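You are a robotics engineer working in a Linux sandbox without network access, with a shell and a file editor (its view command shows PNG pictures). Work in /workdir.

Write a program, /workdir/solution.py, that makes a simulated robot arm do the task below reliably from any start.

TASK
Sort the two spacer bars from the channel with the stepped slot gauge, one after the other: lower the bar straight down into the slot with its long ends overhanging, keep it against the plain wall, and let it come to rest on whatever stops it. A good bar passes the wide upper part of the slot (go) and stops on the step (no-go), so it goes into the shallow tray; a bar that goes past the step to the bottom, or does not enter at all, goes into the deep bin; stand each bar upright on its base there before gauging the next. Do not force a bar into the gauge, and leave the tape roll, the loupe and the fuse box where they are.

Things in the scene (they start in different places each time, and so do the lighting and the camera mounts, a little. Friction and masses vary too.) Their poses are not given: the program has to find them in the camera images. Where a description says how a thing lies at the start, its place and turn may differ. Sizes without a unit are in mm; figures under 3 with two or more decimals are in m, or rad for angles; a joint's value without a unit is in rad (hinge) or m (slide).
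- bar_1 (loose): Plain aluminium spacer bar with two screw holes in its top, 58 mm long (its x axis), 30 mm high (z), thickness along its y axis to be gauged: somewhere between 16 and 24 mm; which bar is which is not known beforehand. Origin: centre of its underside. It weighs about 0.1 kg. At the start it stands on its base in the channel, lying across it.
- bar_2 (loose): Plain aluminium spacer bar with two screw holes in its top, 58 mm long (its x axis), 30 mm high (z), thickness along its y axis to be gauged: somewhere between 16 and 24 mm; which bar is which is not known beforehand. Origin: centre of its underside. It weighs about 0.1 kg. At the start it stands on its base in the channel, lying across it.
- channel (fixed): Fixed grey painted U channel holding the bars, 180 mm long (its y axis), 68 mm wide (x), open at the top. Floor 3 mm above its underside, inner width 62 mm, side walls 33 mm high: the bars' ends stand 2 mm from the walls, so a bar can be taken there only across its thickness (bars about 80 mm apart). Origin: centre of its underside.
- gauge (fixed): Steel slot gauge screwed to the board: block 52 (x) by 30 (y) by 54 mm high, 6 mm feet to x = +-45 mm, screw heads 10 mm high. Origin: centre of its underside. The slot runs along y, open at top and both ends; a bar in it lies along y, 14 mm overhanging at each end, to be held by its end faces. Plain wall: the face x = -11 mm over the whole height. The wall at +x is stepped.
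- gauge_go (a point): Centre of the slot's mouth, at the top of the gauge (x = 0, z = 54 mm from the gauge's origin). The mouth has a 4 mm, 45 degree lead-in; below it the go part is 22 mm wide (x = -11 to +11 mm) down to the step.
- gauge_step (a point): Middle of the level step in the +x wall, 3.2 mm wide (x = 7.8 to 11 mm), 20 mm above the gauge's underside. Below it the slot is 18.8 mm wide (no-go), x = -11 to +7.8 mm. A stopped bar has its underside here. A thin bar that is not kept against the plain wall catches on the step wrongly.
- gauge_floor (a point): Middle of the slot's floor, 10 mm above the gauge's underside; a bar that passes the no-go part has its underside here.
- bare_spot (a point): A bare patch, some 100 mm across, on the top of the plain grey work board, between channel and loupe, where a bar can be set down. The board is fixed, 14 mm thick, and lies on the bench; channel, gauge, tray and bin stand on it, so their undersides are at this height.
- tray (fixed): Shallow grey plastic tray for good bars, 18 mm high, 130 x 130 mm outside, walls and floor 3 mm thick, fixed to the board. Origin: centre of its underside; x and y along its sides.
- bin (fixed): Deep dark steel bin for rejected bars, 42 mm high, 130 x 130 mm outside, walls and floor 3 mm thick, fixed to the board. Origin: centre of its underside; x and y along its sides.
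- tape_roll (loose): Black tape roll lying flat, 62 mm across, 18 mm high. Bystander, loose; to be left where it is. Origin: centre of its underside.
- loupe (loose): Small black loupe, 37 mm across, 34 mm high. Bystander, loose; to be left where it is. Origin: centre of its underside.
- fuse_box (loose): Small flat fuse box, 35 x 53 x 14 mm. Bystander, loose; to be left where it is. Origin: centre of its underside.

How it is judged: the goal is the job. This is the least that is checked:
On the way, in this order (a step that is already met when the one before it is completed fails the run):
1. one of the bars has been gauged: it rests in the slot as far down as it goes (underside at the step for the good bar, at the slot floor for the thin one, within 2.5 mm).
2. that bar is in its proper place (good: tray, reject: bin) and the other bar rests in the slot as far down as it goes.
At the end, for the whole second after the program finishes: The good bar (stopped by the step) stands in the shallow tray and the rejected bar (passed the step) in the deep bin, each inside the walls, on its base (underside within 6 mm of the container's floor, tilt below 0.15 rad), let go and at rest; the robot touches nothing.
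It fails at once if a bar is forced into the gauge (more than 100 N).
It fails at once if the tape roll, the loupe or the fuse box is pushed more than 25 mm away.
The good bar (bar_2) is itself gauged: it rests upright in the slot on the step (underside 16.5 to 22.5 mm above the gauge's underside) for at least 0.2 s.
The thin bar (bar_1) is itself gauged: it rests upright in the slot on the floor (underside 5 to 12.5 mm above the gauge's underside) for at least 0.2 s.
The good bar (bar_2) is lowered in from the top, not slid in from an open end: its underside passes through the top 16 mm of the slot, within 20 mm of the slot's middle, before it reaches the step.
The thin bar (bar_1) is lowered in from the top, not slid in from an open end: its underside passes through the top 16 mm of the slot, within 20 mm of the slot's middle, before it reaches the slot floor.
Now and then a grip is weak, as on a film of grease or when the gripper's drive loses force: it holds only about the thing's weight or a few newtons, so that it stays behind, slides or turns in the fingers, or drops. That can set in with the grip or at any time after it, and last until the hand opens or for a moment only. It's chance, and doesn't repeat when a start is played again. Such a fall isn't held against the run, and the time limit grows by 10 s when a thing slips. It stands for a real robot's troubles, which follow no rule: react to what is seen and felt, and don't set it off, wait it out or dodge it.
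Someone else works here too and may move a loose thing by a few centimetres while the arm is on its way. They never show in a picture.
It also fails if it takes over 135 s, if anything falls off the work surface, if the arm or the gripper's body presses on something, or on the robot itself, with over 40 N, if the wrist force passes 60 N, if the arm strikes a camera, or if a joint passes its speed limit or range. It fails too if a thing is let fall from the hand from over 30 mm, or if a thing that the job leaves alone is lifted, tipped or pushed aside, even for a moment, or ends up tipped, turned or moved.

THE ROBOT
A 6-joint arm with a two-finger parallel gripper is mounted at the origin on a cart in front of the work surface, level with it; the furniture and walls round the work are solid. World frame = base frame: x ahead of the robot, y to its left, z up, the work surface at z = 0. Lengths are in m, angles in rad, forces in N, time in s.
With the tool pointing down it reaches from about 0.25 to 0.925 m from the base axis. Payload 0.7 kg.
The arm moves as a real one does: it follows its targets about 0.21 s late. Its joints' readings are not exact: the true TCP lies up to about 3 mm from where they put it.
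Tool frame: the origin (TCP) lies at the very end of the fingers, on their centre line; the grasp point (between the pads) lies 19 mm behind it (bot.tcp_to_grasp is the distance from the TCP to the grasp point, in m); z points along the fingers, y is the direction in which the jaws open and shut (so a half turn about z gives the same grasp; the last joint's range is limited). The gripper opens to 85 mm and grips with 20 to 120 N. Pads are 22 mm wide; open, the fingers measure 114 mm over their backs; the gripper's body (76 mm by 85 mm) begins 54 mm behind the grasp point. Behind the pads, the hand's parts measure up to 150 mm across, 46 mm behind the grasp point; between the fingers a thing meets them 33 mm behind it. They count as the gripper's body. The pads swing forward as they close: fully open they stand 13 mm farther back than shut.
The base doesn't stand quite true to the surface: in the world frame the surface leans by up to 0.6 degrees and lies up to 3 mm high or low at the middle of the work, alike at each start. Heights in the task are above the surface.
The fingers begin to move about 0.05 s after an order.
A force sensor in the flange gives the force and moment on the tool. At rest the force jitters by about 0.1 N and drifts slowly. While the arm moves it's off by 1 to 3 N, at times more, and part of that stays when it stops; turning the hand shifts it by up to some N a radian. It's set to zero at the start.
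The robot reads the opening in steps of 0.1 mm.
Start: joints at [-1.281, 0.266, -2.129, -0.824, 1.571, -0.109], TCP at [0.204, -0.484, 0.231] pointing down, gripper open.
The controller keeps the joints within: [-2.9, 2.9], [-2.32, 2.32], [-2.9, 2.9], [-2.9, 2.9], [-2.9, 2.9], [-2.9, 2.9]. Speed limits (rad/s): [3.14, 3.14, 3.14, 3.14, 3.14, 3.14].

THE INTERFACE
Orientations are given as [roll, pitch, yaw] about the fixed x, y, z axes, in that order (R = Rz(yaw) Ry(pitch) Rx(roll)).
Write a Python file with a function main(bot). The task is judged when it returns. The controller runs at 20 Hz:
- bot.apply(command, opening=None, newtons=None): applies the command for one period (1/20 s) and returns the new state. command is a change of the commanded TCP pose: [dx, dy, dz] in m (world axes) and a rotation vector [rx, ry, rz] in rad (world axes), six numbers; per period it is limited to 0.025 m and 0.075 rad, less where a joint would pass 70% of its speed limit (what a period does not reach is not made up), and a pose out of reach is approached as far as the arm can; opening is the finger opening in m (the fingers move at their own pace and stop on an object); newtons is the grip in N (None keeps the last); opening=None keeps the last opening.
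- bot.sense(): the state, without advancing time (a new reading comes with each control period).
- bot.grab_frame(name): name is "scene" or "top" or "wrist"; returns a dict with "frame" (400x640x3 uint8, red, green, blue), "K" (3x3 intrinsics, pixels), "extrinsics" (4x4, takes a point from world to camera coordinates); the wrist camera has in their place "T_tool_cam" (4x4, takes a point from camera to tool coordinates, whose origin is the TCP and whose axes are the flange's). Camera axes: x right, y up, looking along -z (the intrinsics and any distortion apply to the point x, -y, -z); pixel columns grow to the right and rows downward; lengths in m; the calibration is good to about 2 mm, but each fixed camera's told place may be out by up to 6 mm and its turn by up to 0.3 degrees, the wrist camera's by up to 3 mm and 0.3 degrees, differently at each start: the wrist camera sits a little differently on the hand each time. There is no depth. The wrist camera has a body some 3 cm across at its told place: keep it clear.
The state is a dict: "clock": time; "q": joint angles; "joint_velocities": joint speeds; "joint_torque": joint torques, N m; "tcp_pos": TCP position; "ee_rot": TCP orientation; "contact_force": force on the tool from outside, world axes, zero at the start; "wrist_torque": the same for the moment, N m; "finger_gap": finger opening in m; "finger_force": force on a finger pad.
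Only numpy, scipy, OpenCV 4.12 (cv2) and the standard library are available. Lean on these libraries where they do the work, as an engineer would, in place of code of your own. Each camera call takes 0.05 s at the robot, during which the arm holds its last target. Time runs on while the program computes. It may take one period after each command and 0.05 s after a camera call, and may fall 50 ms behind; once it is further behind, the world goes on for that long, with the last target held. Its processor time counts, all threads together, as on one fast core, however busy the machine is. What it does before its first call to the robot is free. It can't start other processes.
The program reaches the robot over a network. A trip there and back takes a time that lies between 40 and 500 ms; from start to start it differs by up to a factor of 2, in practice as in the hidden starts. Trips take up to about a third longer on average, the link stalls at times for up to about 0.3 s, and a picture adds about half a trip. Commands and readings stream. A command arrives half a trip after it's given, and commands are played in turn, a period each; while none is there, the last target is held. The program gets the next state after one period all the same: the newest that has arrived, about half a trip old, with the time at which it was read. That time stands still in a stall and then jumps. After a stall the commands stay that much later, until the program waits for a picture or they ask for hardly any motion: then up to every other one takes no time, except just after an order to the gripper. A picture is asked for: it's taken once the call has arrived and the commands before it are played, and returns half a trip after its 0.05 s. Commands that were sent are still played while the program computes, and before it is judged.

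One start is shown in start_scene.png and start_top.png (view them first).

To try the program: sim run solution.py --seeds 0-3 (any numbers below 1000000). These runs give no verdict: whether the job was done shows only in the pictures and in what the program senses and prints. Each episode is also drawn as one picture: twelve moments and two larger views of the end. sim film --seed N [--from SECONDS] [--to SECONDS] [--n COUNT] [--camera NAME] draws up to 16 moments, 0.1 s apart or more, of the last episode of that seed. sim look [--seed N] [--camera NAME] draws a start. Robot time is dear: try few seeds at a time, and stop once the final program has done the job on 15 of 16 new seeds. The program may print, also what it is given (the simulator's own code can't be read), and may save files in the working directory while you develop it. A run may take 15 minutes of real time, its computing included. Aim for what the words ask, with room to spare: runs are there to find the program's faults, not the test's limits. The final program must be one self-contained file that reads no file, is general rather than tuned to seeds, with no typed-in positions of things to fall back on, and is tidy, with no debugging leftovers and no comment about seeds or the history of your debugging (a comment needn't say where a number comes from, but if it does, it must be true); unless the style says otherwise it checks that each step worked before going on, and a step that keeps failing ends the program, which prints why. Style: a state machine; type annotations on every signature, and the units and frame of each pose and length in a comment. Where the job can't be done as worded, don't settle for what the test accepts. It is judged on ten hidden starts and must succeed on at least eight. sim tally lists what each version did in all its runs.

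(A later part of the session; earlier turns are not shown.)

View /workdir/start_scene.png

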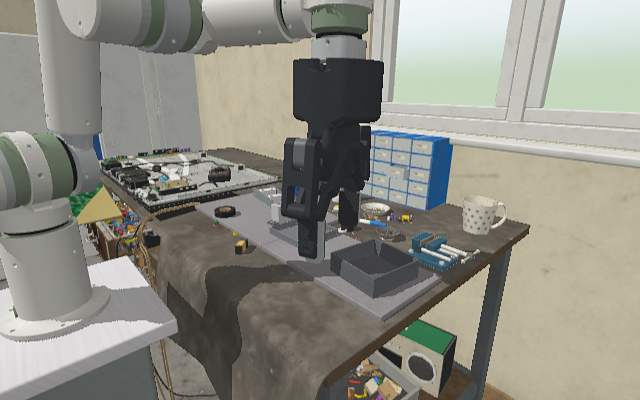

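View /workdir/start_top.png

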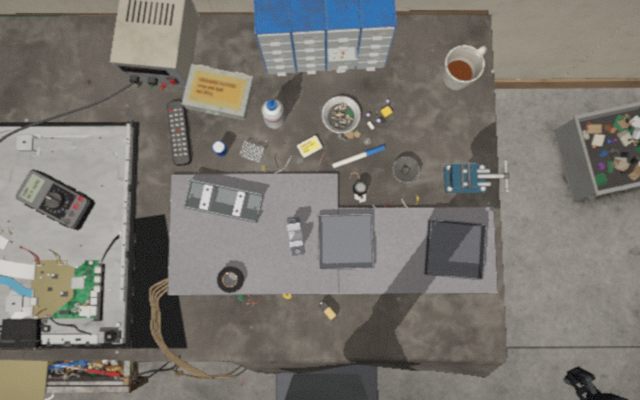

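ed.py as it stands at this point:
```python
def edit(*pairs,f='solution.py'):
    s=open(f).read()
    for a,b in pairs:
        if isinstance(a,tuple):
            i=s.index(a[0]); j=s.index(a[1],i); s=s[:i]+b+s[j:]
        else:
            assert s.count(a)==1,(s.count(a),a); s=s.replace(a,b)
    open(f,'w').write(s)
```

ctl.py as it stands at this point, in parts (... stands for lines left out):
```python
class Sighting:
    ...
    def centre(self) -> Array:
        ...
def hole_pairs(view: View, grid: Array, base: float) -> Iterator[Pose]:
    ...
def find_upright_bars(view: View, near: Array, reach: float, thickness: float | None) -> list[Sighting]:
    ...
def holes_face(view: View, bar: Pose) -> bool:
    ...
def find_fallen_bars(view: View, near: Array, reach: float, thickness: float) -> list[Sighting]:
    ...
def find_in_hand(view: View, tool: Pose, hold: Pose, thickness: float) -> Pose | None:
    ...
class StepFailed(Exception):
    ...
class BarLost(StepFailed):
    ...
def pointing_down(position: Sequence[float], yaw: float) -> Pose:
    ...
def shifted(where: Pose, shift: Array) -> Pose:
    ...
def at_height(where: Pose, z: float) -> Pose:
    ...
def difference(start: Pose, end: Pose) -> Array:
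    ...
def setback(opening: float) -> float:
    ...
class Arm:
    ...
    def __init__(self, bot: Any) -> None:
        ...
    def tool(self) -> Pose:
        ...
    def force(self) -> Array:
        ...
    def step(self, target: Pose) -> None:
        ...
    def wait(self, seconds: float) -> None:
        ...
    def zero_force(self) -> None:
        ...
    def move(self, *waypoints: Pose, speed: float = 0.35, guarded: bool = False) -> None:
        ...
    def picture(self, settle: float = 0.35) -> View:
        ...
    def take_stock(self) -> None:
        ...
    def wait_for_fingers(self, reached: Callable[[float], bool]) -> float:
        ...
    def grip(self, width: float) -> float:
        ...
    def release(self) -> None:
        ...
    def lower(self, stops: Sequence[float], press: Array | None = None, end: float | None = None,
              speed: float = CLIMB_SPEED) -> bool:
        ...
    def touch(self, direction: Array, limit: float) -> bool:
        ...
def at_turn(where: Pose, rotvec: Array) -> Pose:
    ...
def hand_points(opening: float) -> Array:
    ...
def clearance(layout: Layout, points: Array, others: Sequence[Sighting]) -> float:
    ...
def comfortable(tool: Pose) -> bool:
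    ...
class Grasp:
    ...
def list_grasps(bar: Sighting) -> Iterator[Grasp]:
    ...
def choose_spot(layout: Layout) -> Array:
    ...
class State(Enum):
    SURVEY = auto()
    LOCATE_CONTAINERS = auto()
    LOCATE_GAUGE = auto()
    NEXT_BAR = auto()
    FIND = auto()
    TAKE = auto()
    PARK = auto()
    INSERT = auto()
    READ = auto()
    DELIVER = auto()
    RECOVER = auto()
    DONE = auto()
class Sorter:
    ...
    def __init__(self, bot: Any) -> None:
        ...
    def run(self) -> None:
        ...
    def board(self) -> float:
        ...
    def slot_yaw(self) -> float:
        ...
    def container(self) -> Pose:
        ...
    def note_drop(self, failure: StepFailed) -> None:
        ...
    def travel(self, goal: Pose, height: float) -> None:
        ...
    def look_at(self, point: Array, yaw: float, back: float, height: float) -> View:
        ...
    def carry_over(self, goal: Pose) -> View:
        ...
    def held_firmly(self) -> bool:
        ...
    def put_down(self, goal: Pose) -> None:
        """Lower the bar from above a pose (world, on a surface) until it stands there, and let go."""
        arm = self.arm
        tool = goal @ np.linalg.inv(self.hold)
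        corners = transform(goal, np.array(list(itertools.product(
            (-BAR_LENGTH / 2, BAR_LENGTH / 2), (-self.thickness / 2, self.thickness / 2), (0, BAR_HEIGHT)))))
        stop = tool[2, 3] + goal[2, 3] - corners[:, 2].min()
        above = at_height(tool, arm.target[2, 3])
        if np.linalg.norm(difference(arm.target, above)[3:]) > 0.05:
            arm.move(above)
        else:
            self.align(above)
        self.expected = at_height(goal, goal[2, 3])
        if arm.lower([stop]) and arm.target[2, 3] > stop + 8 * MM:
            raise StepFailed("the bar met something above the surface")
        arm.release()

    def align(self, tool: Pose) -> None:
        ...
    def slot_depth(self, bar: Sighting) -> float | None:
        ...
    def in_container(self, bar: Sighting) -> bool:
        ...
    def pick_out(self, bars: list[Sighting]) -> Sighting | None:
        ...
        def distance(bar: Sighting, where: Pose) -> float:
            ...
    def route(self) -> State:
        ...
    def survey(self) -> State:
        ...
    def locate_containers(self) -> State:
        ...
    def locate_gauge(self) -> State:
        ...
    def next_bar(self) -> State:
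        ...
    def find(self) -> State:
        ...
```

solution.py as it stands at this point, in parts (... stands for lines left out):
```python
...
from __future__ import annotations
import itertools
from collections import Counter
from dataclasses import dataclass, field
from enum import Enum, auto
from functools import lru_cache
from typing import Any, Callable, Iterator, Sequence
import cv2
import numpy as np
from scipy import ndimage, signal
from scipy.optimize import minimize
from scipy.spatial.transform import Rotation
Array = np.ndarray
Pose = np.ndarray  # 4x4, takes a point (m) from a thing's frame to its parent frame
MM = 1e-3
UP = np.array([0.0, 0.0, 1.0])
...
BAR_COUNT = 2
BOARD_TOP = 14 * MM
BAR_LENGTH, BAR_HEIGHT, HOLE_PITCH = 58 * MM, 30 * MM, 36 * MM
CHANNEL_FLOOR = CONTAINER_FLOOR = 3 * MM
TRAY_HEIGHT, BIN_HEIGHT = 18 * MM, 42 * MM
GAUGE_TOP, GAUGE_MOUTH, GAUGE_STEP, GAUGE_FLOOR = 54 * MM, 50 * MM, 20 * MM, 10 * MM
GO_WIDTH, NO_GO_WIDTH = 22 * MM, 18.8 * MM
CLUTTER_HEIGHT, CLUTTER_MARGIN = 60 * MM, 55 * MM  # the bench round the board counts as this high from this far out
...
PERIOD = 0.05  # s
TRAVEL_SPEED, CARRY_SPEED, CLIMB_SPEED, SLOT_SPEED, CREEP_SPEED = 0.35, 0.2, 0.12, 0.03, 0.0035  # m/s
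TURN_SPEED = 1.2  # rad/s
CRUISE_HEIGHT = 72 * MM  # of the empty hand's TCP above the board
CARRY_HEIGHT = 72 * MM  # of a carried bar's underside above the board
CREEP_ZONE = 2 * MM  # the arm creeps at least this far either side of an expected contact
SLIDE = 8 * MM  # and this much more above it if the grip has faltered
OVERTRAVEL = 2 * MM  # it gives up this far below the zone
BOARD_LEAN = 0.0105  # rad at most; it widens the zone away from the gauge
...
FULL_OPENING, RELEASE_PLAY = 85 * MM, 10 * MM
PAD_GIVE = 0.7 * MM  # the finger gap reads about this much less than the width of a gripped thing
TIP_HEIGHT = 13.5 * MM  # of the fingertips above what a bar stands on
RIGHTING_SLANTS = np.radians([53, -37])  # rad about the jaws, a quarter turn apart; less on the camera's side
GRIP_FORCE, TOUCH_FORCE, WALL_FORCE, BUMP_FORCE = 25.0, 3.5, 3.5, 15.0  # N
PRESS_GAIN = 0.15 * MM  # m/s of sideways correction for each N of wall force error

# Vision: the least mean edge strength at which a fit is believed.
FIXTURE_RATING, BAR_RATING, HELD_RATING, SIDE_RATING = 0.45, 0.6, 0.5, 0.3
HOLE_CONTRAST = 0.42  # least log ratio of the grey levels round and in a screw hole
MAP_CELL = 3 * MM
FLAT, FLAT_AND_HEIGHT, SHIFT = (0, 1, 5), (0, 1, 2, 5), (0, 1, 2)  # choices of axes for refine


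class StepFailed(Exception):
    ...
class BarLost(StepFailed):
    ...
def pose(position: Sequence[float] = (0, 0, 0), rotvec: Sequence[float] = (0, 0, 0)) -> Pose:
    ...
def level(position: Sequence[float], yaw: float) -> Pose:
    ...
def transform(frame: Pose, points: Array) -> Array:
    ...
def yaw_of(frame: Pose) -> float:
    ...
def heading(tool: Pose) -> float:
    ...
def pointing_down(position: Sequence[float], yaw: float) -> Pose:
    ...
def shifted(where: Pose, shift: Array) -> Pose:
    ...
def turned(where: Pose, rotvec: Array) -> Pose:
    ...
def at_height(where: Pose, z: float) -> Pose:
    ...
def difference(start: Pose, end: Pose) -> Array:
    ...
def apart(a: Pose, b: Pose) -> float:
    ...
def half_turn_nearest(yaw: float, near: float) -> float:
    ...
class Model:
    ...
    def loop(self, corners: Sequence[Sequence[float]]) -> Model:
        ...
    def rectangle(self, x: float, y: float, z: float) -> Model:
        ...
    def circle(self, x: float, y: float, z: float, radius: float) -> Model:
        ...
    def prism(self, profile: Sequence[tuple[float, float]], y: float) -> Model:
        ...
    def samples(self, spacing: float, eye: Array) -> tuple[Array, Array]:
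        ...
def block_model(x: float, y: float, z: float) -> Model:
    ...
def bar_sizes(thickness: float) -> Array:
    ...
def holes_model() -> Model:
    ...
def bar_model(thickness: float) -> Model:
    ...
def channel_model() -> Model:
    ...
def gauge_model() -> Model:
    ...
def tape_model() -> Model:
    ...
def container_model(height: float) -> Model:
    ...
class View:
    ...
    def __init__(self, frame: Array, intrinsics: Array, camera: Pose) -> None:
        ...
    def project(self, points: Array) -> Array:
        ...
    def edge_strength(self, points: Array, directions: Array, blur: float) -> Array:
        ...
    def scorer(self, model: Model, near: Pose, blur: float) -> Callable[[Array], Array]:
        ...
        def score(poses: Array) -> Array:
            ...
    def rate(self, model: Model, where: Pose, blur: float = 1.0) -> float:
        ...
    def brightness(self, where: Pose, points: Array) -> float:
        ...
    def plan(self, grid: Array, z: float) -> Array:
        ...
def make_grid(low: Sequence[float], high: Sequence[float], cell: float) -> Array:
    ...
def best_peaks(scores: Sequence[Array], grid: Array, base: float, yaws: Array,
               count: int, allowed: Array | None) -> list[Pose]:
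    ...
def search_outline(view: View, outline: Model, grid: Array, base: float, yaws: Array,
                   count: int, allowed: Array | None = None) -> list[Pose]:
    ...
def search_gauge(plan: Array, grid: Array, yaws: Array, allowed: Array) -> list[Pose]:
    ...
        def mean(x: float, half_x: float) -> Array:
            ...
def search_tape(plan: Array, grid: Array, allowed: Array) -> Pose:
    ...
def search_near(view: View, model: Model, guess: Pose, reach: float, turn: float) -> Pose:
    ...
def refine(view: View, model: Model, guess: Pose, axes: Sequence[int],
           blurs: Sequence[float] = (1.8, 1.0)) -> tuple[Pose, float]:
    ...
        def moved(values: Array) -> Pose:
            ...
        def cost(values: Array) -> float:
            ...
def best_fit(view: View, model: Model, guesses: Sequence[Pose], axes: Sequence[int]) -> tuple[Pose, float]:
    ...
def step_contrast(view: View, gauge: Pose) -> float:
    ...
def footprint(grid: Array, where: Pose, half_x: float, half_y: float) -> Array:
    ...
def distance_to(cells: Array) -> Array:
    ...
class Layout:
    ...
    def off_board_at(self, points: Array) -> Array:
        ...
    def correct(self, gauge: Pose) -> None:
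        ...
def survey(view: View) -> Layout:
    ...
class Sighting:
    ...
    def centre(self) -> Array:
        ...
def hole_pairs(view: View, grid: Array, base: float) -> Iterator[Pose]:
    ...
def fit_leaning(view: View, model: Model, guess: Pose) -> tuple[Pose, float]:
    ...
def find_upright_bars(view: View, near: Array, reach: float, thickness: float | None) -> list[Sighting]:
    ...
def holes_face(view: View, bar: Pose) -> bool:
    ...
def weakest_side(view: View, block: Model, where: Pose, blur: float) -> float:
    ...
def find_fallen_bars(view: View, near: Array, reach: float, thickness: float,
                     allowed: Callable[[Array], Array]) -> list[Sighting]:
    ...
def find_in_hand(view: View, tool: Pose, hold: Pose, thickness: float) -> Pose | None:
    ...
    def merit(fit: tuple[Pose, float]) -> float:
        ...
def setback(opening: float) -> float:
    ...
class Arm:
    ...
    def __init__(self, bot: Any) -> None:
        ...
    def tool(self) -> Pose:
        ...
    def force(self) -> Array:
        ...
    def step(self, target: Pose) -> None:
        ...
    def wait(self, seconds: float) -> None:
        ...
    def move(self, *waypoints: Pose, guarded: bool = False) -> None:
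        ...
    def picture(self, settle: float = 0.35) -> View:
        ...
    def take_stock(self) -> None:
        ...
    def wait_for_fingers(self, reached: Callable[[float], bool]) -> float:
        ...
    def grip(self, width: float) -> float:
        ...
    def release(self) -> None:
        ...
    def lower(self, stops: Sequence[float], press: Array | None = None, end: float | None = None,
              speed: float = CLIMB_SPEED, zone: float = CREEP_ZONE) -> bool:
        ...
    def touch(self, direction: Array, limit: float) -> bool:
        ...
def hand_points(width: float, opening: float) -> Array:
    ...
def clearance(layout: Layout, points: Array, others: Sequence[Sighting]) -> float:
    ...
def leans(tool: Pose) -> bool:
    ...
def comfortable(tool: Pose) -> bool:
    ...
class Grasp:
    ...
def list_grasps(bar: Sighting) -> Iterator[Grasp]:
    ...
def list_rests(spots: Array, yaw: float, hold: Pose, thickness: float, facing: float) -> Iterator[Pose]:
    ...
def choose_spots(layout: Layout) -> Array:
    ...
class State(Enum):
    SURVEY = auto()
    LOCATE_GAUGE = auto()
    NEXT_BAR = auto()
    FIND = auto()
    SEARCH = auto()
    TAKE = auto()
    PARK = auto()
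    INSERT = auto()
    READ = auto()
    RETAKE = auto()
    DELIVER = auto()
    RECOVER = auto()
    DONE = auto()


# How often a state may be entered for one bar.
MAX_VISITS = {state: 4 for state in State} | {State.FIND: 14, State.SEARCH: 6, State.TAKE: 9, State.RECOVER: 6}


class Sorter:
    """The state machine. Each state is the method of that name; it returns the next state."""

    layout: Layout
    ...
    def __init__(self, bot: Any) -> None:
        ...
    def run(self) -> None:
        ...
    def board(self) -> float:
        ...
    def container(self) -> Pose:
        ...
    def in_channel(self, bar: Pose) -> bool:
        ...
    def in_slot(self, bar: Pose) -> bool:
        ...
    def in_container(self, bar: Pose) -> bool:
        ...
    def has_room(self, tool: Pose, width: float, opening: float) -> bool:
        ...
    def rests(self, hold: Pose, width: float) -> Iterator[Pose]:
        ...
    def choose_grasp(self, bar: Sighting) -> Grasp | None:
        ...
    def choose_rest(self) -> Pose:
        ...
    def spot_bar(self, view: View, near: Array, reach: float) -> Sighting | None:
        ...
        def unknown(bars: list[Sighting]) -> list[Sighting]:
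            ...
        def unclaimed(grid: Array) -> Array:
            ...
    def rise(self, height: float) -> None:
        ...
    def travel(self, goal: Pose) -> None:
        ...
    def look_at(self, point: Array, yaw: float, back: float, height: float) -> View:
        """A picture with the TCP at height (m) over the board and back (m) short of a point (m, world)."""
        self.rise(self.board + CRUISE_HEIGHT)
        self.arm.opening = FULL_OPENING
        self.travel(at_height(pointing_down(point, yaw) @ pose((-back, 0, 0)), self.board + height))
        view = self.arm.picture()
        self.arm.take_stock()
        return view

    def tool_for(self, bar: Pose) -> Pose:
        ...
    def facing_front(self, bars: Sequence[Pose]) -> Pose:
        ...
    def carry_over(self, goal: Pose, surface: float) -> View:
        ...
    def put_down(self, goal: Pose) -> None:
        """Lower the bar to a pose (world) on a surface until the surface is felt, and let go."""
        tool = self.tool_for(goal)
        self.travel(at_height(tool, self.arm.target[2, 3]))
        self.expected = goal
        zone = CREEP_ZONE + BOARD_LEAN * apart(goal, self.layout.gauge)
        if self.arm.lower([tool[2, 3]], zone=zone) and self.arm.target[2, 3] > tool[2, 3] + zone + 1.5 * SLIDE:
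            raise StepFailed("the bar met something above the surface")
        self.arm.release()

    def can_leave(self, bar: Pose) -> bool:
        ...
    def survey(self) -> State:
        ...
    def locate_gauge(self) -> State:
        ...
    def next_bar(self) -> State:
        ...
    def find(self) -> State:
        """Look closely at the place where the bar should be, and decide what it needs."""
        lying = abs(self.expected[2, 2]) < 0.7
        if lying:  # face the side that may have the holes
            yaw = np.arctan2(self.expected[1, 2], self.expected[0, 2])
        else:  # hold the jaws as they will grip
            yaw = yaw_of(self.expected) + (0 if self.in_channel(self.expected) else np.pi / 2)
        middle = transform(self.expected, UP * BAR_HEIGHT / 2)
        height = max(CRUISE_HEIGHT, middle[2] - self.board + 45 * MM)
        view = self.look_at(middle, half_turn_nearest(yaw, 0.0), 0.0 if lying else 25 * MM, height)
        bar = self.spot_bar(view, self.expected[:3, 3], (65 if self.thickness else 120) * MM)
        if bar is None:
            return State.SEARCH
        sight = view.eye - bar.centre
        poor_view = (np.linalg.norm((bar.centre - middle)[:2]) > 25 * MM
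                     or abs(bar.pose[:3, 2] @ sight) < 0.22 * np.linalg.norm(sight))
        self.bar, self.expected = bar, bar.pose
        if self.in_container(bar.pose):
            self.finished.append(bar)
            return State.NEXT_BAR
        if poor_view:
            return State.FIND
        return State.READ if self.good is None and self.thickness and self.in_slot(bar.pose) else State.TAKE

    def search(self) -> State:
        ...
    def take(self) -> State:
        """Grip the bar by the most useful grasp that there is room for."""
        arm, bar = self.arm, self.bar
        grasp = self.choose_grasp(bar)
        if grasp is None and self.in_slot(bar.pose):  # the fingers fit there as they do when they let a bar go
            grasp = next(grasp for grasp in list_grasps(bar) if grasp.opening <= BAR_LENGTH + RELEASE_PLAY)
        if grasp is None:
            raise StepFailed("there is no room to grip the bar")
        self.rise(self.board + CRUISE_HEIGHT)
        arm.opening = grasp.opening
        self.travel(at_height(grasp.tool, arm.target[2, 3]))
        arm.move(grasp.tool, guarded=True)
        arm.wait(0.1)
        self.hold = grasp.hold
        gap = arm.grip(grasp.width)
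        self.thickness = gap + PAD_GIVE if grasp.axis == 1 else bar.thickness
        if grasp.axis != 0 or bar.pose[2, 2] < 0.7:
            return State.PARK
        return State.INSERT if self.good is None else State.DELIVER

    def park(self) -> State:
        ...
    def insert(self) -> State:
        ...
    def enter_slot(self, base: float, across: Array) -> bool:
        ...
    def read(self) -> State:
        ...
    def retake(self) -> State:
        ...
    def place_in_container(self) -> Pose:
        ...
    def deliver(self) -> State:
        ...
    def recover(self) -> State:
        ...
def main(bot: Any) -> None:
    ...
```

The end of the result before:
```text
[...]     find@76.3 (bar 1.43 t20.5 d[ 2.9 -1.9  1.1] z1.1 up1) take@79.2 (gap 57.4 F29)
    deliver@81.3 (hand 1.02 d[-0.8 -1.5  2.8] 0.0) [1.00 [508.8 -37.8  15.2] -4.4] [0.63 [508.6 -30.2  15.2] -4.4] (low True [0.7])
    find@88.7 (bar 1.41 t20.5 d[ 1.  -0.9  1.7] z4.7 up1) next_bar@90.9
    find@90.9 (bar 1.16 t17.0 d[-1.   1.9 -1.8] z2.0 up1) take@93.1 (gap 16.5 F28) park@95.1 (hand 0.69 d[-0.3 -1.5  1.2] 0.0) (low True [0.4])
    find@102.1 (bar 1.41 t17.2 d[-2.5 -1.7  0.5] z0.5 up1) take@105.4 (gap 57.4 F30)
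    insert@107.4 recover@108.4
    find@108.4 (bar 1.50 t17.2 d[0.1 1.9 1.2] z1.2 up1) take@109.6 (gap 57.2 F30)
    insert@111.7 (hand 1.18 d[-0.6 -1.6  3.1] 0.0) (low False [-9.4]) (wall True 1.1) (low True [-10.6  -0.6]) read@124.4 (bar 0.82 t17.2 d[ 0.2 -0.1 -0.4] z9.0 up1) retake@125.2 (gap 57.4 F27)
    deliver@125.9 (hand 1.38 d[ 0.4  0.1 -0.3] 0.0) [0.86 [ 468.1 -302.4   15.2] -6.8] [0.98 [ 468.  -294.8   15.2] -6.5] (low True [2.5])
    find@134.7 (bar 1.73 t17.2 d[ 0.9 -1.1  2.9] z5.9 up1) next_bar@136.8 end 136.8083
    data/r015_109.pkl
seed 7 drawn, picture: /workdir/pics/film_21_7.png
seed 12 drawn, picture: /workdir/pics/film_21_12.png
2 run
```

```bash
cd /workdir; python3 - <<'E'
from ed import edit
edit(
(("        if self.arm.lower([tool[2, 3]], zone=zone)","        self.arm.release()\n\n    def can_leave"),'''        stop = tool[2, 3]
        if not self.arm.lower([stop], end=stop - zone - SLIDE, zone=zone):
            print("The surface was not felt; the bar may have slid up in the fingers.")
        elif self.arm.target[2, 3] > stop + zone + 1.5 * SLIDE:
            raise StepFailed("the bar met something above the surface")
'''),
("        height = max(CRUISE_HEIGHT, middle[2] - self.board + 45 * MM)\n","""        support = GAUGE_TOP if apart(self.expected, self.layout.gauge) < 80 * MM else middle[2] - self.board - 15 * MM
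        height = max(CRUISE_HEIGHT, support + BAR_HEIGHT + 25 * MM)  # clear of a bar standing on that support
"""),
("        self.rise(self.board + CRUISE_HEIGHT)\n        self.arm.opening = FULL_OPENING","        self.rise(self.board + height)\n        self.arm.opening = FULL_OPENING"),
("SIDE_RATING = 0.45, 0.6, 0.5, 0.3","SIDE_RATING = 0.45, 0.52, 0.5, 0.3"),
("{State.FIND: 14, State.SEARCH: 6, State.TAKE: 9, State.RECOVER: 6}","{\n    State.FIND: 14, State.SEARCH: 6, State.TAKE: 9, State.PARK: 6, State.INSERT: 5, State.RECOVER: 7}"),
)
E
python3 - <<'E'
import pickle,glob,numpy as np
for fn in sorted(glob.glob('/workdir/data/r01[3-5]*')):
    rec=pickle.load(open(fn,'rb'))
    for n,t,i in rec['marks']:
        if n=='recover': print(fn[-12:],t,[round(l[2]['finger_force']) for l in rec['log'][i-22:i]])
E
cat solution.py
```

```text
r013_354.pkl 26.4 [25, 30, 30, 30, 28, 12, 9, 8, 8, 8, 8, 8, 8, 8, 8, 8, 8, 7, 5, 5, 0, 0]
r013_354.pkl 30.725 [29, 29, 29, 29, 29, 29, 17, 16, 15, 15, 15, 15, 15, 15, 15, 14, 13, 12, 11, 7, 0, 0]
r014_339.pkl 42.5083 [27, 27, 27, 27, 27, 27, 0, 0, 0, 0, 0, 0, 0, 0, 0, 0, 0, 0, 0, 0, 0, 0]
r014_339.pkl 97.45 [0, 10, 28, 29, 29, 29, 13, 11, 11, 10, 10, 10, 10, 10, 10, 10, 10, 9, 7, 5, 0, 0]
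r015_109.pkl 25.5833 [30, 30, 30, 30, 9, 5, 4, 4, 4, 4, 4, 4, 4, 4, 4, 4, 4, 3, 2, 0, 0, 0]
r015_109.pkl 46.725 [27, 27, 27, 27, 27, 27, 0, 0, 0, 0, 0, 0, 0, 0, 0, 0, 0, 0, 0, 0, 0, 0]
r015_109.pkl 108.3583 [0, 29, 29, 30, 30, 30, 30, 5, 5, 5, 5, 5, 5, 5, 5, 5, 5, 4, 4, 3, 3, 0]
"""Gauge two spacer bars in a stepped slot and sort them into a tray (good) and a bin (reject).

Each bar is lifted from the channel across its thickness, stood on the bare board, taken again by its
end faces, lowered into the slot along the plain wall, let go, read, and stood in its container.
Things are found by fitting their edges to the camera pictures.

Units: m, rad, N and s unless a comment says mm. A Pose is a 4x4 matrix; its comment names the parent
frame. The world frame is the robot's base frame; the tool frame has z along the fingers, y along the
jaws and the wrist camera on its +x side. Each thing's own frame is the one given in the task.
"""
from __future__ import annotations

import itertools
from collections import Counter
from dataclasses import dataclass, field
from enum import Enum, auto
from functools import lru_cache
from typing import Any, Callable, Iterator, Sequence

import cv2
import numpy as np
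from scipy import ndimage, signal
from scipy.optimize import minimize
from scipy.spatial.transform import Rotation

Array = np.ndarray
Pose = np.ndarray  # 4x4, takes a point (m) from a thing's frame to its parent frame

MM = 1e-3
UP = np.array([0.0, 0.0, 1.0])

# The things (m); heights are above the underside of the thing named.
BAR_COUNT = 2
BOARD_TOP = 14 * MM
BAR_LENGTH, BAR_HEIGHT, HOLE_PITCH = 58 * MM, 30 * MM, 36 * MM
CHANNEL_FLOOR = CONTAINER_FLOOR = 3 * MM
TRAY_HEIGHT, BIN_HEIGHT = 18 * MM, 42 * MM
GAUGE_TOP, GAUGE_MOUTH, GAUGE_STEP, GAUGE_FLOOR = 54 * MM, 50 * MM, 20 * MM, 10 * MM
GO_WIDTH, NO_GO_WIDTH = 22 * MM, 18.8 * MM
CLUTTER_HEIGHT, CLUTTER_MARGIN = 60 * MM, 55 * MM  # the bench round the board counts as this high from this far out

# Motion.
PERIOD = 0.05  # s
TRAVEL_SPEED, CARRY_SPEED, CLIMB_SPEED, SLOT_SPEED, CREEP_SPEED = 0.35, 0.2, 0.12, 0.03, 0.0035  # m/s
TURN_SPEED = 1.2  # rad/s
CRUISE_HEIGHT = 72 * MM  # of the empty hand's TCP above the board
CARRY_HEIGHT = 72 * MM  # of a carried bar's underside above the board
CREEP_ZONE = 2 * MM  # the arm creeps at least this far either side of an expected contact
SLIDE = 8 * MM  # and this much more above it if the grip has faltered
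OVERTRAVEL = 2 * MM  # it gives up this far below the zone
BOARD_LEAN = 0.0105  # rad at most; it widens the zone away from the gauge

# Grip and touch.
FULL_OPENING, RELEASE_PLAY = 85 * MM, 10 * MM
PAD_GIVE = 0.7 * MM  # the finger gap reads about this much less than the width of a gripped thing
TIP_HEIGHT = 13.5 * MM  # of the fingertips above what a bar stands on
RIGHTING_SLANTS = np.radians([53, -37])  # rad about the jaws, a quarter turn apart; less on the camera's side
GRIP_FORCE, TOUCH_FORCE, WALL_FORCE, BUMP_FORCE = 25.0, 3.5, 3.5, 15.0  # N
PRESS_GAIN = 0.15 * MM  # m/s of sideways correction for each N of wall force error

# Vision: the least mean edge strength at which a fit is believed.
FIXTURE_RATING, BAR_RATING, HELD_RATING, SIDE_RATING = 0.45, 0.52, 0.5, 0.3
HOLE_CONTRAST = 0.42  # least log ratio of the grey levels round and in a screw hole
MAP_CELL = 3 * MM
FLAT, FLAT_AND_HEIGHT, SHIFT = (0, 1, 5), (0, 1, 2, 5), (0, 1, 2)  # choices of axes for refine


class StepFailed(Exception):
    """A step did not work; the message says why."""


class BarLost(StepFailed):
    """The bar is no longer between the fingers."""


# ---------------------------------------------------------------- geometry

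def pose(position: Sequence[float] = (0, 0, 0), rotvec: Sequence[float] = (0, 0, 0)) -> Pose:
    """A pose from a position (m) and a rotation vector (rad)."""
    result = np.eye(4)
    result[:3, :3] = cv2.Rodrigues(np.array(rotvec, float))[0]
    result[:3, 3] = position
    return result


def level(position: Sequence[float], yaw: float) -> Pose:
    """The pose of an upright thing at a position (m, world) turned by yaw (rad)."""
    return pose(position, (0, 0, yaw))


def transform(frame: Pose, points: Array) -> Array:
    """Points (m) given in a frame, expressed in that frame's parent."""
    return points @ frame[:3, :3].T + frame[:3, 3]


def yaw_of(frame: Pose) -> float:
    """Heading (rad) of a frame's x axis in the world."""
    return float(np.arctan2(frame[1, 0], frame[0, 0]))


def heading(tool: Pose) -> float:
    """Direction (rad, world) of the camera's side of a tool whose jaws are level."""
    return float(np.arctan2(tool[0, 1], -tool[1, 1]))


def pointing_down(position: Sequence[float], yaw: float) -> Pose:
    """Tool pose (world) with the TCP at position (m) and the given heading (rad)."""
    return level(position, yaw) @ pose(rotvec=(np.pi, 0, 0))


def shifted(where: Pose, shift: Array) -> Pose:
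    """A pose (world) moved by shift (m, world)."""
    return pose(shift) @ where


def turned(where: Pose, rotvec: Array) -> Pose:
    """A pose (world) turned about its own origin by a rotation vector (rad, world axes)."""
    return pose(where[:3, 3], rotvec) @ pose(-where[:3, 3]) @ where


def at_height(where: Pose, z: float) -> Pose:
    """A pose (world) moved to height z (m)."""
    return shifted(where, UP * (z - where[2, 3]))


def difference(start: Pose, end: Pose) -> Array:
    """Shift (m) and rotation vector (rad), both in world axes, from one pose to another."""
    return np.r_[end[:3, 3] - start[:3, 3], Rotation.from_matrix(end[:3, :3] @ start[:3, :3].T).as_rotvec()]


def apart(a: Pose, b: Pose) -> float:
    """Level distance (m) between two poses (world)."""
    return float(np.linalg.norm(a[:2, 3] - b[:2, 3]))


def half_turn_nearest(yaw: float, near: float) -> float:
    """yaw plus the number of half turns that brings it closest to near (rad)."""
    return near + (yaw - near + np.pi / 2) % np.pi - np.pi / 2


# ---------------------------------------------------------------- edge models

@dataclass
class Model:
    """The edges of a thing and the boxes that can hide them, in mm in its own frame."""
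    edges: list[tuple[Array, Array]] = field(default_factory=list)
    boxes: list[tuple[Sequence[float], Sequence[float]]] = field(default_factory=list)

    def loop(self, corners: Sequence[Sequence[float]]) -> Model:
        """Add a closed polygon of edges (mm)."""
        points = np.array(corners, float)
        self.edges += zip(points, np.roll(points, -1, axis=0))
        return self

    def rectangle(self, x: float, y: float, z: float) -> Model:
        """Add a centred, level rectangle with half sides x and y at height z (mm)."""
        return self.loop([(-x, -y, z), (x, -y, z), (x, y, z), (-x, y, z)])

    def circle(self, x: float, y: float, z: float, radius: float) -> Model:
        """Add a level circle (mm)."""
        angles = np.linspace(0, 2 * np.pi, 20, endpoint=False)
        return self.loop([(x + radius * np.cos(a), y + radius * np.sin(a), z) for a in angles])

    def prism(self, profile: Sequence[tuple[float, float]], y: float) -> Model:
        """Add the edges of an (x, z) profile drawn out from -y to y (mm)."""
        for side in (-y, y):
            self.loop([(x, side, z) for x, z in profile])
        self.edges += [(np.array([x, -y, z]), np.array([x, y, z])) for x, z in profile]
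        return self

    def samples(self, spacing: float, eye: Array) -> tuple[Array, Array]:
        """Points (m) and directions of the edges seen from eye; all in the model's frame, m."""
        points, directions = [], []
        for start, end in self.edges:
            length = np.linalg.norm(end - start)
            count = max(1, round(length * MM / spacing))
            points.append(start + np.outer((np.arange(count) + 0.5) / count, end - start))
            directions.append(np.tile((end - start) / length, (count, 1)))
        points, directions = np.vstack(points), np.vstack(directions)
        rays = eye / MM - points + 1e-9
        seen = np.ones(len(points), bool)
        for low, high in self.boxes:
            a, b = (np.add(low, 0.05) - points) / rays, (np.subtract(high, 0.05) - points) / rays
            enter, leave = np.minimum(a, b).max(axis=1), np.maximum(a, b).min(axis=1)
            seen &= (enter > leave) | (leave < 0)
        return points[seen] * MM, directions[seen]


def block_model(x: float, y: float, z: float) -> Model:
    """A block with sides x, y, z (mm) and its origin at the centre of its underside."""
    model = Model(boxes=[((-x / 2, -y / 2, 0), (x / 2, y / 2, z))])
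    return model.prism([(-x / 2, 0), (x / 2, 0), (x / 2, z), (-x / 2, z)], y / 2)


def bar_sizes(thickness: float) -> Array:
    """A bar's extent (m) along its own axes, given its thickness (m)."""
    return np.array([BAR_LENGTH, thickness, BAR_HEIGHT])


def holes_model() -> Model:
    """The two screw holes in a bar's top."""
    return Model().circle(-18, 0, 30, 2.7).circle(18, 0, 30, 2.7)


def bar_model(thickness: float) -> Model:
    """A bar of the given thickness (m) with its two screw holes."""
    block = block_model(58, thickness / MM, 30)
    return Model(block.edges + holes_model().edges, block.boxes)


def channel_model() -> Model:
    """The U channel."""
    walls = [((-34, -90, 0), (-31, 90, 33)), ((31, -90, 0), (34, 90, 33)), ((-34, -90, 0), (34, 90, 3))]
    profile = [(-34, 0), (34, 0), (34, 33), (31, 33), (31, 3), (-31, 3), (-31, 33), (-34, 33)]
    return Model(boxes=walls).prism(profile, 90)


def gauge_model() -> Model:
    """The slot gauge with its feet."""
    boxes = [((x0, -15, 0), (x1, 15, z)) for x0, x1, z in [
        (-45, 45, 6), (-26, 26, 10), (-26, -11, 50), (-26, -15, 54), (7.8, 26, 20), (11, 26, 50), (15, 26, 54)]]
    profile = [(-45, 0), (45, 0), (45, 6), (26, 6), (26, 54), (15, 54), (11, 50), (11, 20), (7.8, 20),
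               (7.8, 10), (-11, 10), (-11, 50), (-15, 54), (-26, 54), (-26, 6), (-45, 6)]
    model = Model(boxes=boxes).prism(profile, 15)
    for x, radius in itertools.product((-37, 37), (2.1, 4.6)):  # screw heads and their sockets
        model.circle(x, 0, 10, radius)
    return model


def tape_model() -> Model:
    """The room that the tape roll takes up."""
    return Model(boxes=[((-x, -y, 0), (x, y, 18)) for x, y in ((31, 14), (25, 25), (14, 31))])


def container_model(height: float) -> Model:
    """The tray or the bin, by its height (m)."""
    top = height / MM
    walls = [((-65, -65, 0), (-62, 65, top)), ((62, -65, 0), (65, 65, top)), ((-65, -65, 0), (65, -62, top)),
             ((-65, 62, 0), (65, 65, top)), ((-65, -65, 0), (65, 65, 3))]
    return Model(block_model(130, 130, top).edges, walls).rectangle(62, 62, top).rectangle(62, 62, 3)


# ---------------------------------------------------------------- vision

class View:
    """One picture, with the pose of its camera in the world frame."""

    def __init__(self, frame: Array, intrinsics: Array, camera: Pose) -> None:
        self.image = np.asarray(frame, np.float32)
        self.eye = camera[:3, 3]
        self.projection = np.asarray(intrinsics) @ np.diag([1, -1, -1]) @ np.linalg.inv(camera)[:3]
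        self.slopes: dict[float, list[Array]] = {}

    def project(self, points: Array) -> Array:
        """Pixels of world points (m)."""
        scaled = points @ self.projection[:, :3].T + self.projection[:, 3]
        return (scaled[..., :2] / scaled[..., 2:]).astype(np.float32)

    def edge_strength(self, points: Array, directions: Array, blur: float) -> Array:
        """How clearly an edge runs through each world point (m; n x m x 3) in its direction."""
        if blur not in self.slopes:
            smooth = cv2.GaussianBlur(self.image, (0, 0), blur)
            self.slopes[blur] = [cv2.Sobel(smooth, cv2.CV_32F, *d, scale=blur / 8) for d in ((1, 0), (0, 1))]
        pixels = self.project(points)
        along = self.project(points + MM * directions) - pixels
        along /= np.linalg.norm(along, axis=-1, keepdims=True) + 1e-9
        du, dv = (cv2.remap(slope, pixels, None, cv2.INTER_LINEAR) for slope in self.slopes[blur])
        across = np.linalg.norm(dv * along[..., :1] - du * along[..., 1:], axis=-1)
        lengthwise = np.linalg.norm(du * along[..., :1] + dv * along[..., 1:], axis=-1)
        return np.log1p(across / 3) - np.log1p(lengthwise / 3)

    def scorer(self, model: Model, near: Pose, blur: float) -> Callable[[Array], Array]:
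        """A function that rates poses (n x 4 x 4, world, close to near) by their mean edge strength."""
        eye = transform(np.linalg.inv(near), self.eye)
        points, directions = model.samples(np.linalg.norm(eye) * blur / 130, eye)

        def score(poses: Array) -> Array:
            turns = poses[:, :3, :3].transpose(0, 2, 1)
            return self.edge_strength(points @ turns + poses[:, None, :3, 3], directions @ turns, blur).mean(axis=1)
        return score

    def rate(self, model: Model, where: Pose, blur: float = 1.0) -> float:
        """Mean edge strength of a model at a pose (world)."""
        return float(self.scorer(model, where, blur)(where[None])[0])

    def brightness(self, where: Pose, points: Array) -> float:
        """Median grey level at points (mm) given in the frame of a pose (world)."""
        pixels = self.project(transform(where, np.array([points]) * MM))
        return float(np.median(cv2.remap(self.image, pixels, None, cv2.INTER_LINEAR).mean(axis=2))) + 1

    def plan(self, grid: Array, z: float) -> Array:
        """The picture redrawn on a grid of world x, y (m), taking everything to be at height z (m)."""
        pixels = self.project(np.dstack([grid, np.full(grid.shape[:2], z)]))
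        return cv2.remap(self.image, pixels, None, cv2.INTER_LINEAR, borderMode=cv2.BORDER_REPLICATE)


def make_grid(low: Sequence[float], high: Sequence[float], cell: float) -> Array:
    """World x (down the rows) and y (along the columns) between two corners; all in m."""
    return np.dstack(np.meshgrid(*(np.arange(a, b, cell) for a, b in zip(low, high)), indexing="ij"))


def best_peaks(scores: Sequence[Array], grid: Array, base: float, yaws: Array,
               count: int, allowed: Array | None) -> list[Pose]:
    """Poses (world, at height base in m) at the highest peaks of score maps, one map for each yaw."""
    best, turn = np.max(scores, axis=0), np.argmax(scores, axis=0)
    peaks = (best == ndimage.maximum_filter(best, 5)) & (True if allowed is None else allowed)
    cells = np.argwhere(peaks)[np.argsort(-best[peaks])[:count]]
    return [level((*grid[row, column], base), yaws[turn[row, column]]) for row, column in cells]
< truncated lines 316-991 >
...n known)]

        def unclaimed(grid: Array) -> Array:
            taken = [footprint(grid, other.pose, 34 * MM, 16 * MM) for other in known]
            taken += [footprint(grid, layout.gauge, 30 * MM, 12 * MM), footprint(grid, layout.tape, 25 * MM, 25 * MM)]
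            return ~np.any(taken, axis=0) & (layout.off_board_at(grid) < 10 * MM)

        bars = unknown(find_upright_bars(view, near, reach, self.thickness))
        bars.sort(key=lambda bar: apart(bar.pose, self.expected))
        if not bars and self.thickness:
            bars = unknown(find_fallen_bars(view, np.append(near[:2], self.board), reach, self.thickness, unclaimed))
        if bars and not self.thickness:
            self.waiting = [bar for bar in bars[1:] if apart(bar.pose, bars[0].pose) > 12 * MM][:1]
        return bars[0] if bars else None

    # -- motions shared by the states

    def rise(self, height: float) -> None:
        """Go straight up until the TCP is at height (m, world), if it is not near there already."""
        if self.arm.target[2, 3] < height - 12 * MM:
            self.arm.move(at_height(self.arm.target, height))

    def travel(self, goal: Pose) -> None:
        """Go to a tool pose (world), making big turns upright and by the front, within the joints' range."""
        here = self.arm.target
        turn = heading(goal) - heading(here)
        midway = pointing_down((here[:3, 3] + goal[:3, 3]) / 2, heading(here) + turn / 2)
        big_turn = abs(turn) > (0.3 if leans(here) or leans(goal) else 0.75 * np.pi)
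        self.arm.move(*([midway, goal] if big_turn else [goal]))

    def look_at(self, point: Array, yaw: float, back: float, height: float) -> View:
        """A picture with the TCP at height (m) over the board and back (m) short of a point (m, world)."""
        self.rise(self.board + height)
        self.arm.opening = FULL_OPENING
        self.travel(at_height(pointing_down(point, yaw) @ pose((-back, 0, 0)), self.board + height))
        view = self.arm.picture()
        self.arm.take_stock()
        return view

    def tool_for(self, bar: Pose) -> Pose:
        """The tool pose (world) that puts the held bar at a pose (world)."""
        return bar @ np.linalg.inv(self.hold)

    def facing_front(self, bars: Sequence[Pose]) -> Pose:
        """Of several poses (world) for the held bar, the one that needs the least heading of the tool."""
        return min(bars, key=lambda bar: abs(heading(self.tool_for(bar))))

    def carry_over(self, goal: Pose, surface: float) -> View:
        """Carry the bar to above a pose (world) on a surface (height, m) and see how it lies in the hand."""
        above = shifted(self.tool_for(goal), UP * (self.board + CARRY_HEIGHT - surface))
        self.rise(above[2, 3])
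        self.travel(above)
        view = self.arm.picture()
        self.arm.take_stock()
        self.arm.wait(PERIOD)
        hold = find_in_hand(view, self.arm.target, self.hold, self.thickness)
        if hold is None:
            print("The bar is felt in the hand but not seen there.")
        else:
            self.hold = hold
        return view

    def put_down(self, goal: Pose) -> None:
        """Lower the bar to a pose (world) on a surface until the surface is felt, and let go."""
        tool = self.tool_for(goal)
        self.travel(at_height(tool, self.arm.target[2, 3]))
        self.expected = goal
        zone = CREEP_ZONE + BOARD_LEAN * apart(goal, self.layout.gauge)
        stop = tool[2, 3]
        if not self.arm.lower([stop], end=stop - zone - SLIDE, zone=zone):
            print("The surface was not felt; the bar may have slid up in the fingers.")
        elif self.arm.target[2, 3] > stop + zone + 1.5 * SLIDE:
            raise StepFailed("the bar met something above the surface")
        self.arm.release()

    def can_leave(self, bar: Pose) -> bool:
        """Whether the hand can bring the held bar to a pose (world) and open there."""
        tool, width = self.tool_for(bar), self.arm.held_width
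        return comfortable(tool) and self.has_room(tool, width, width + RELEASE_PLAY)

    # -- states

    def survey(self) -> State:
        """Find the fixed things roughly in the top camera's picture."""
        shot = self.arm.bot.grab_frame("top")
        self.layout = survey(View(shot["frame"], shot["K"], np.linalg.inv(shot["extrinsics"])))
        return State.LOCATE_GAUGE

    def locate_gauge(self) -> State:
        """Fit the gauge, looking at both walls of the slot to tell the stepped one from the plain one."""
        layout, model = self.layout, gauge_model()
        yaw = half_turn_nearest(yaw_of(layout.gauge), 0.0)
        near_side = transform(level(layout.gauge[:3, 3], yaw), np.array([-40 * MM, 0, 0]))
        side_view = self.look_at(near_side, yaw - np.pi / 2, 35 * MM, 90 * MM)
        guess = search_near(side_view, model, level(layout.gauge[:3, 3], yaw), 20 * MM, 0.15)
        from_side, _ = refine(side_view, model, guess, FLAT_AND_HEIGHT)  # this view gives the height best
        views = [self.look_at(from_side[:3, 3], yaw_of(from_side), back, 90 * MM) for back in (55 * MM, -5 * MM)]
        fits = [refine(view, model, search_near(view, model, from_side, 12 * MM, 0.06), FLAT) for view in views]
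        half_turn = level((0, 0, 0), np.pi)
        if step_contrast(views[1], fits[1][0] @ half_turn) > step_contrast(side_view, from_side):
            fits = [refine(view, model, fit[0] @ half_turn, FLAT) for view, fit in zip(views, fits)]
        (first, rating), (second, _) = sorted(fits, key=lambda fit: -fit[1])
        change = difference(first, second) / 2
        agree = np.linalg.norm(change[:3]) < 2.5 * MM and abs(change[5]) < 0.012
        gauge = shifted(turned(first, change[3:]), change[:3]) if agree else first
        if rating < FIXTURE_RATING:
            raise StepFailed("the gauge is not where the top camera put it")
        layout.correct(gauge)
        self.spots = choose_spots(layout)
        return State.NEXT_BAR

    def next_bar(self) -> State:
        """Start on the next bar in the channel."""
        if len(self.finished) == BAR_COUNT:
            return State.DONE
        self.visits.clear()
        self.thickness = self.good = None
        places = [self.layout.channel @ pose((0, y * MM, CHANNEL_FLOOR)) for y in (-40, 40)]
        nearer = min(places, key=lambda place: apart(place, pose(self.spots[0])))
        self.expected, self.waiting = self.waiting[0].pose if self.waiting else nearer, []
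        return State.FIND

    def find(self) -> State:
        """Look closely at the place where the bar should be, and decide what it needs."""
        lying = abs(self.expected[2, 2]) < 0.7
        if lying:  # face the side that may have the holes
            yaw = np.arctan2(self.expected[1, 2], self.expected[0, 2])
        else:  # hold the jaws as they will grip
            yaw = yaw_of(self.expected) + (0 if self.in_channel(self.expected) else np.pi / 2)
        middle = transform(self.expected, UP * BAR_HEIGHT / 2)
        support = GAUGE_TOP if apart(self.expected, self.layout.gauge) < 80 * MM else middle[2] - self.board - 15 * MM
        height = max(CRUISE_HEIGHT, support + BAR_HEIGHT + 25 * MM)  # clear of a bar standing on that support
        view = self.look_at(middle, half_turn_nearest(yaw, 0.0), 0.0 if lying else 25 * MM, height)
        bar = self.spot_bar(view, self.expected[:3, 3], (65 if self.thickness else 120) * MM)
        if bar is None:
            return State.SEARCH
        sight = view.eye - bar.centre
        poor_view = (np.linalg.norm((bar.centre - middle)[:2]) > 25 * MM
                     or abs(bar.pose[:3, 2] @ sight) < 0.22 * np.linalg.norm(sight))
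        self.bar, self.expected = bar, bar.pose
        if self.in_container(bar.pose):
            self.finished.append(bar)
            return State.NEXT_BAR
        if poor_view:
            return State.FIND
        return State.READ if self.good is None and self.thickness and self.in_slot(bar.pose) else State.TAKE

    def search(self) -> State:
        """Look for the bar from higher up: round its expected place first, then round the places it visits."""
        layout = self.layout
        places = [self.expected, self.expected, layout.gauge, pose(self.spots[0]), layout.channel, self.container]
        tries = self.visits[State.SEARCH] - 1
        place = np.append(places[tries][:2, 3], self.board)
        view = self.look_at(place, -1.0 * (tries % 2), 40 * MM, 150 * MM)
        bar = self.spot_bar(view, place, 120 * MM)
        if bar is None:
            return State.SEARCH
        self.expected = bar.pose
        return State.FIND

    def take(self) -> State:
        """Grip the bar by the most useful grasp that there is room for."""
        arm, bar = self.arm, self.bar
        grasp = self.choose_grasp(bar)
        if grasp is None and self.in_slot(bar.pose):  # the fingers fit there as they do when they let a bar go
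            grasp = next(grasp for grasp in list_grasps(bar) if grasp.opening <= BAR_LENGTH + RELEASE_PLAY)
        if grasp is None:
            raise StepFailed("there is no room to grip the bar")
        self.rise(self.board + CRUISE_HEIGHT)
        arm.opening = grasp.opening
        self.travel(at_height(grasp.tool, arm.target[2, 3]))
        arm.move(grasp.tool, guarded=True)
        arm.wait(0.1)
        self.hold = grasp.hold
        gap = arm.grip(grasp.width)
        self.thickness = gap + PAD_GIVE if grasp.axis == 1 else bar.thickness
        if grasp.axis != 0 or bar.pose[2, 2] < 0.7:
            return State.PARK
        return State.INSERT if self.good is None else State.DELIVER

    def park(self) -> State:
        """Stand the bar on the bare spot, so that it can be taken afresh by its ends."""
        rest = self.choose_rest()
        self.carry_over(rest, self.board)
        self.put_down(rest if self.can_leave(rest) else self.choose_rest())
        return State.FIND

    def insert(self) -> State:
        """Lower the bar into the slot, along the plain wall, onto whatever stops it, and let go."""
        arm, gauge = self.arm, self.layout.gauge
        to_wall = -gauge[:3, 0]
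        x = -max(0.0, (GO_WIDTH - self.thickness) / 2 - 1.2 * MM)
        start = self.facing_front([gauge @ level((x, 0, 0), turn) for turn in (np.pi / 2, -np.pi / 2)])
        self.carry_over(start, self.board)
        if -self.hold[2, 2] < np.cos(np.radians(8)) or self.hold[2, 3] > 15 * MM:
            raise StepFailed("the bar has moved in the fingers")
        tool = self.tool_for(start)
        base = tool[2, 3]  # TCP height that would put the bar's underside level with the gauge's
        arm.move(at_height(tool, base + GAUGE_TOP + 5 * MM))
        if self.enter_slot(base, to_wall):
            if not arm.touch(to_wall, 4 * MM):
                print("The plain wall was not felt.")
            arm.lower([base + GAUGE_STEP, base + GAUGE_FLOOR], press=to_wall, speed=SLOT_SPEED)
        self.expected = arm.tool @ self.hold
        arm.release()
        return State.READ

    def enter_slot(self, base: float, across: Array) -> bool:
        """Ease the bar past the lead-in; False if it is too thick. base (m) as in insert; across: world."""
        arm = self.arm
        for _ in range(5):
            if not arm.lower([base + GAUGE_MOUTH], end=base + GAUGE_MOUTH - 10 * MM, speed=SLOT_SPEED):
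                return True
            if self.thickness > GO_WIDTH:
                return False
            give = across * np.copysign(0.6 * MM, arm.force @ across)
            arm.move(shifted(arm.target, give + UP * MM))
            arm.wait(0.5)
        raise StepFailed("the bar catches in the slot's mouth")

    def read(self) -> State:
        """See how deep the bar has come to rest; believe it only if its thickness could put it there."""
        bar = self.spot_bar(self.arm.picture(), self.expected[:3, 3], 25 * MM)
        if bar is None or not self.in_slot(bar.pose):
            raise StepFailed("the bar is not seen in the slot")
        self.bar, self.expected = bar, bar.pose
        depth = bar.pose[2, 3] - self.board
        for height, thinnest, thickest, name in (
                (GAUGE_FLOOR, 0, NO_GO_WIDTH, "passed the step"), (GAUGE_STEP, NO_GO_WIDTH, GO_WIDTH, "is on the step"),
                (GAUGE_MOUTH, GO_WIDTH, np.inf, "does not enter")):
            if abs(depth - height) < 4 * MM and thinnest - 0.6 * MM < bar.thickness < thickest + 0.6 * MM:
                self.good = height == GAUGE_STEP
                print(f"The bar ({bar.thickness / MM:.1f} mm) {name}: {'good' if self.good else 'reject'}.")
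                break
        else:
            print(f"The bar ({bar.thickness / MM:.1f} mm) is caught {depth / MM:.1f} mm up; gauging it again.")
        hold = np.linalg.inv(self.arm.tool) @ bar.pose
        return State.RETAKE if abs(hold[0, 3]) < 6 * MM and 0 < hold[2, 3] < 15 * MM else State.TAKE

    def retake(self) -> State:
        """Close the fingers again; they are still round the ends of the bar in the slot."""
        self.hold = np.linalg.inv(self.arm.tool) @ self.bar.pose
        self.arm.grip(BAR_LENGTH)
        return State.INSERT if self.good is None else State.DELIVER

    def place_in_container(self) -> Pose:
        """The pose (world) for the held bar in its container, beside any bar that is there already."""
        goal = self.facing_front([self.container @ level(UP * CONTAINER_FLOOR, turn * np.pi / 2) for turn in range(4)])
        places = [goal @ pose((0, y * MM, 0)) for y in (0, 36, -36)]
        return next((place for place in places if all(apart(place, bar.pose) > 30 * MM for bar in self.finished)), goal)

    def deliver(self) -> State:
        """Stand the bar in its container, having checked by its height that it is the right one."""
        layout = self.layout
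        view = self.carry_over(self.place_in_container(), self.board + CONTAINER_FLOOR)
        fits = [refine(view, model, search_near(view, model, self.container, 18 * MM, 0.09), FLAT)
                for model in (container_model(TRAY_HEIGHT), container_model(BIN_HEIGHT))]
        (where, rating), (_, other_rating) = fits if self.good else fits[::-1]
        if other_rating > rating + 0.2:
            layout.tray, layout.bin = layout.bin, layout.tray
            return State.DELIVER
        if rating < FIXTURE_RATING:
            raise StepFailed("the container is not where the top camera put it")
        self.container[:] = where
        goal = self.place_in_container()
        if not self.can_leave(goal):
            raise StepFailed("the bar has turned too far in the fingers")
        self.put_down(goal)
        return State.FIND

    def recover(self) -> State:
        """After a failure, park a bar that is still held, or else find the bar again."""
        return State.PARK if self.arm.held_width else State.FIND


def main(bot: Any) -> None:
    """Do the job."""
    cv2.setNumThreads(1)
    Sorter(bot).run()
```

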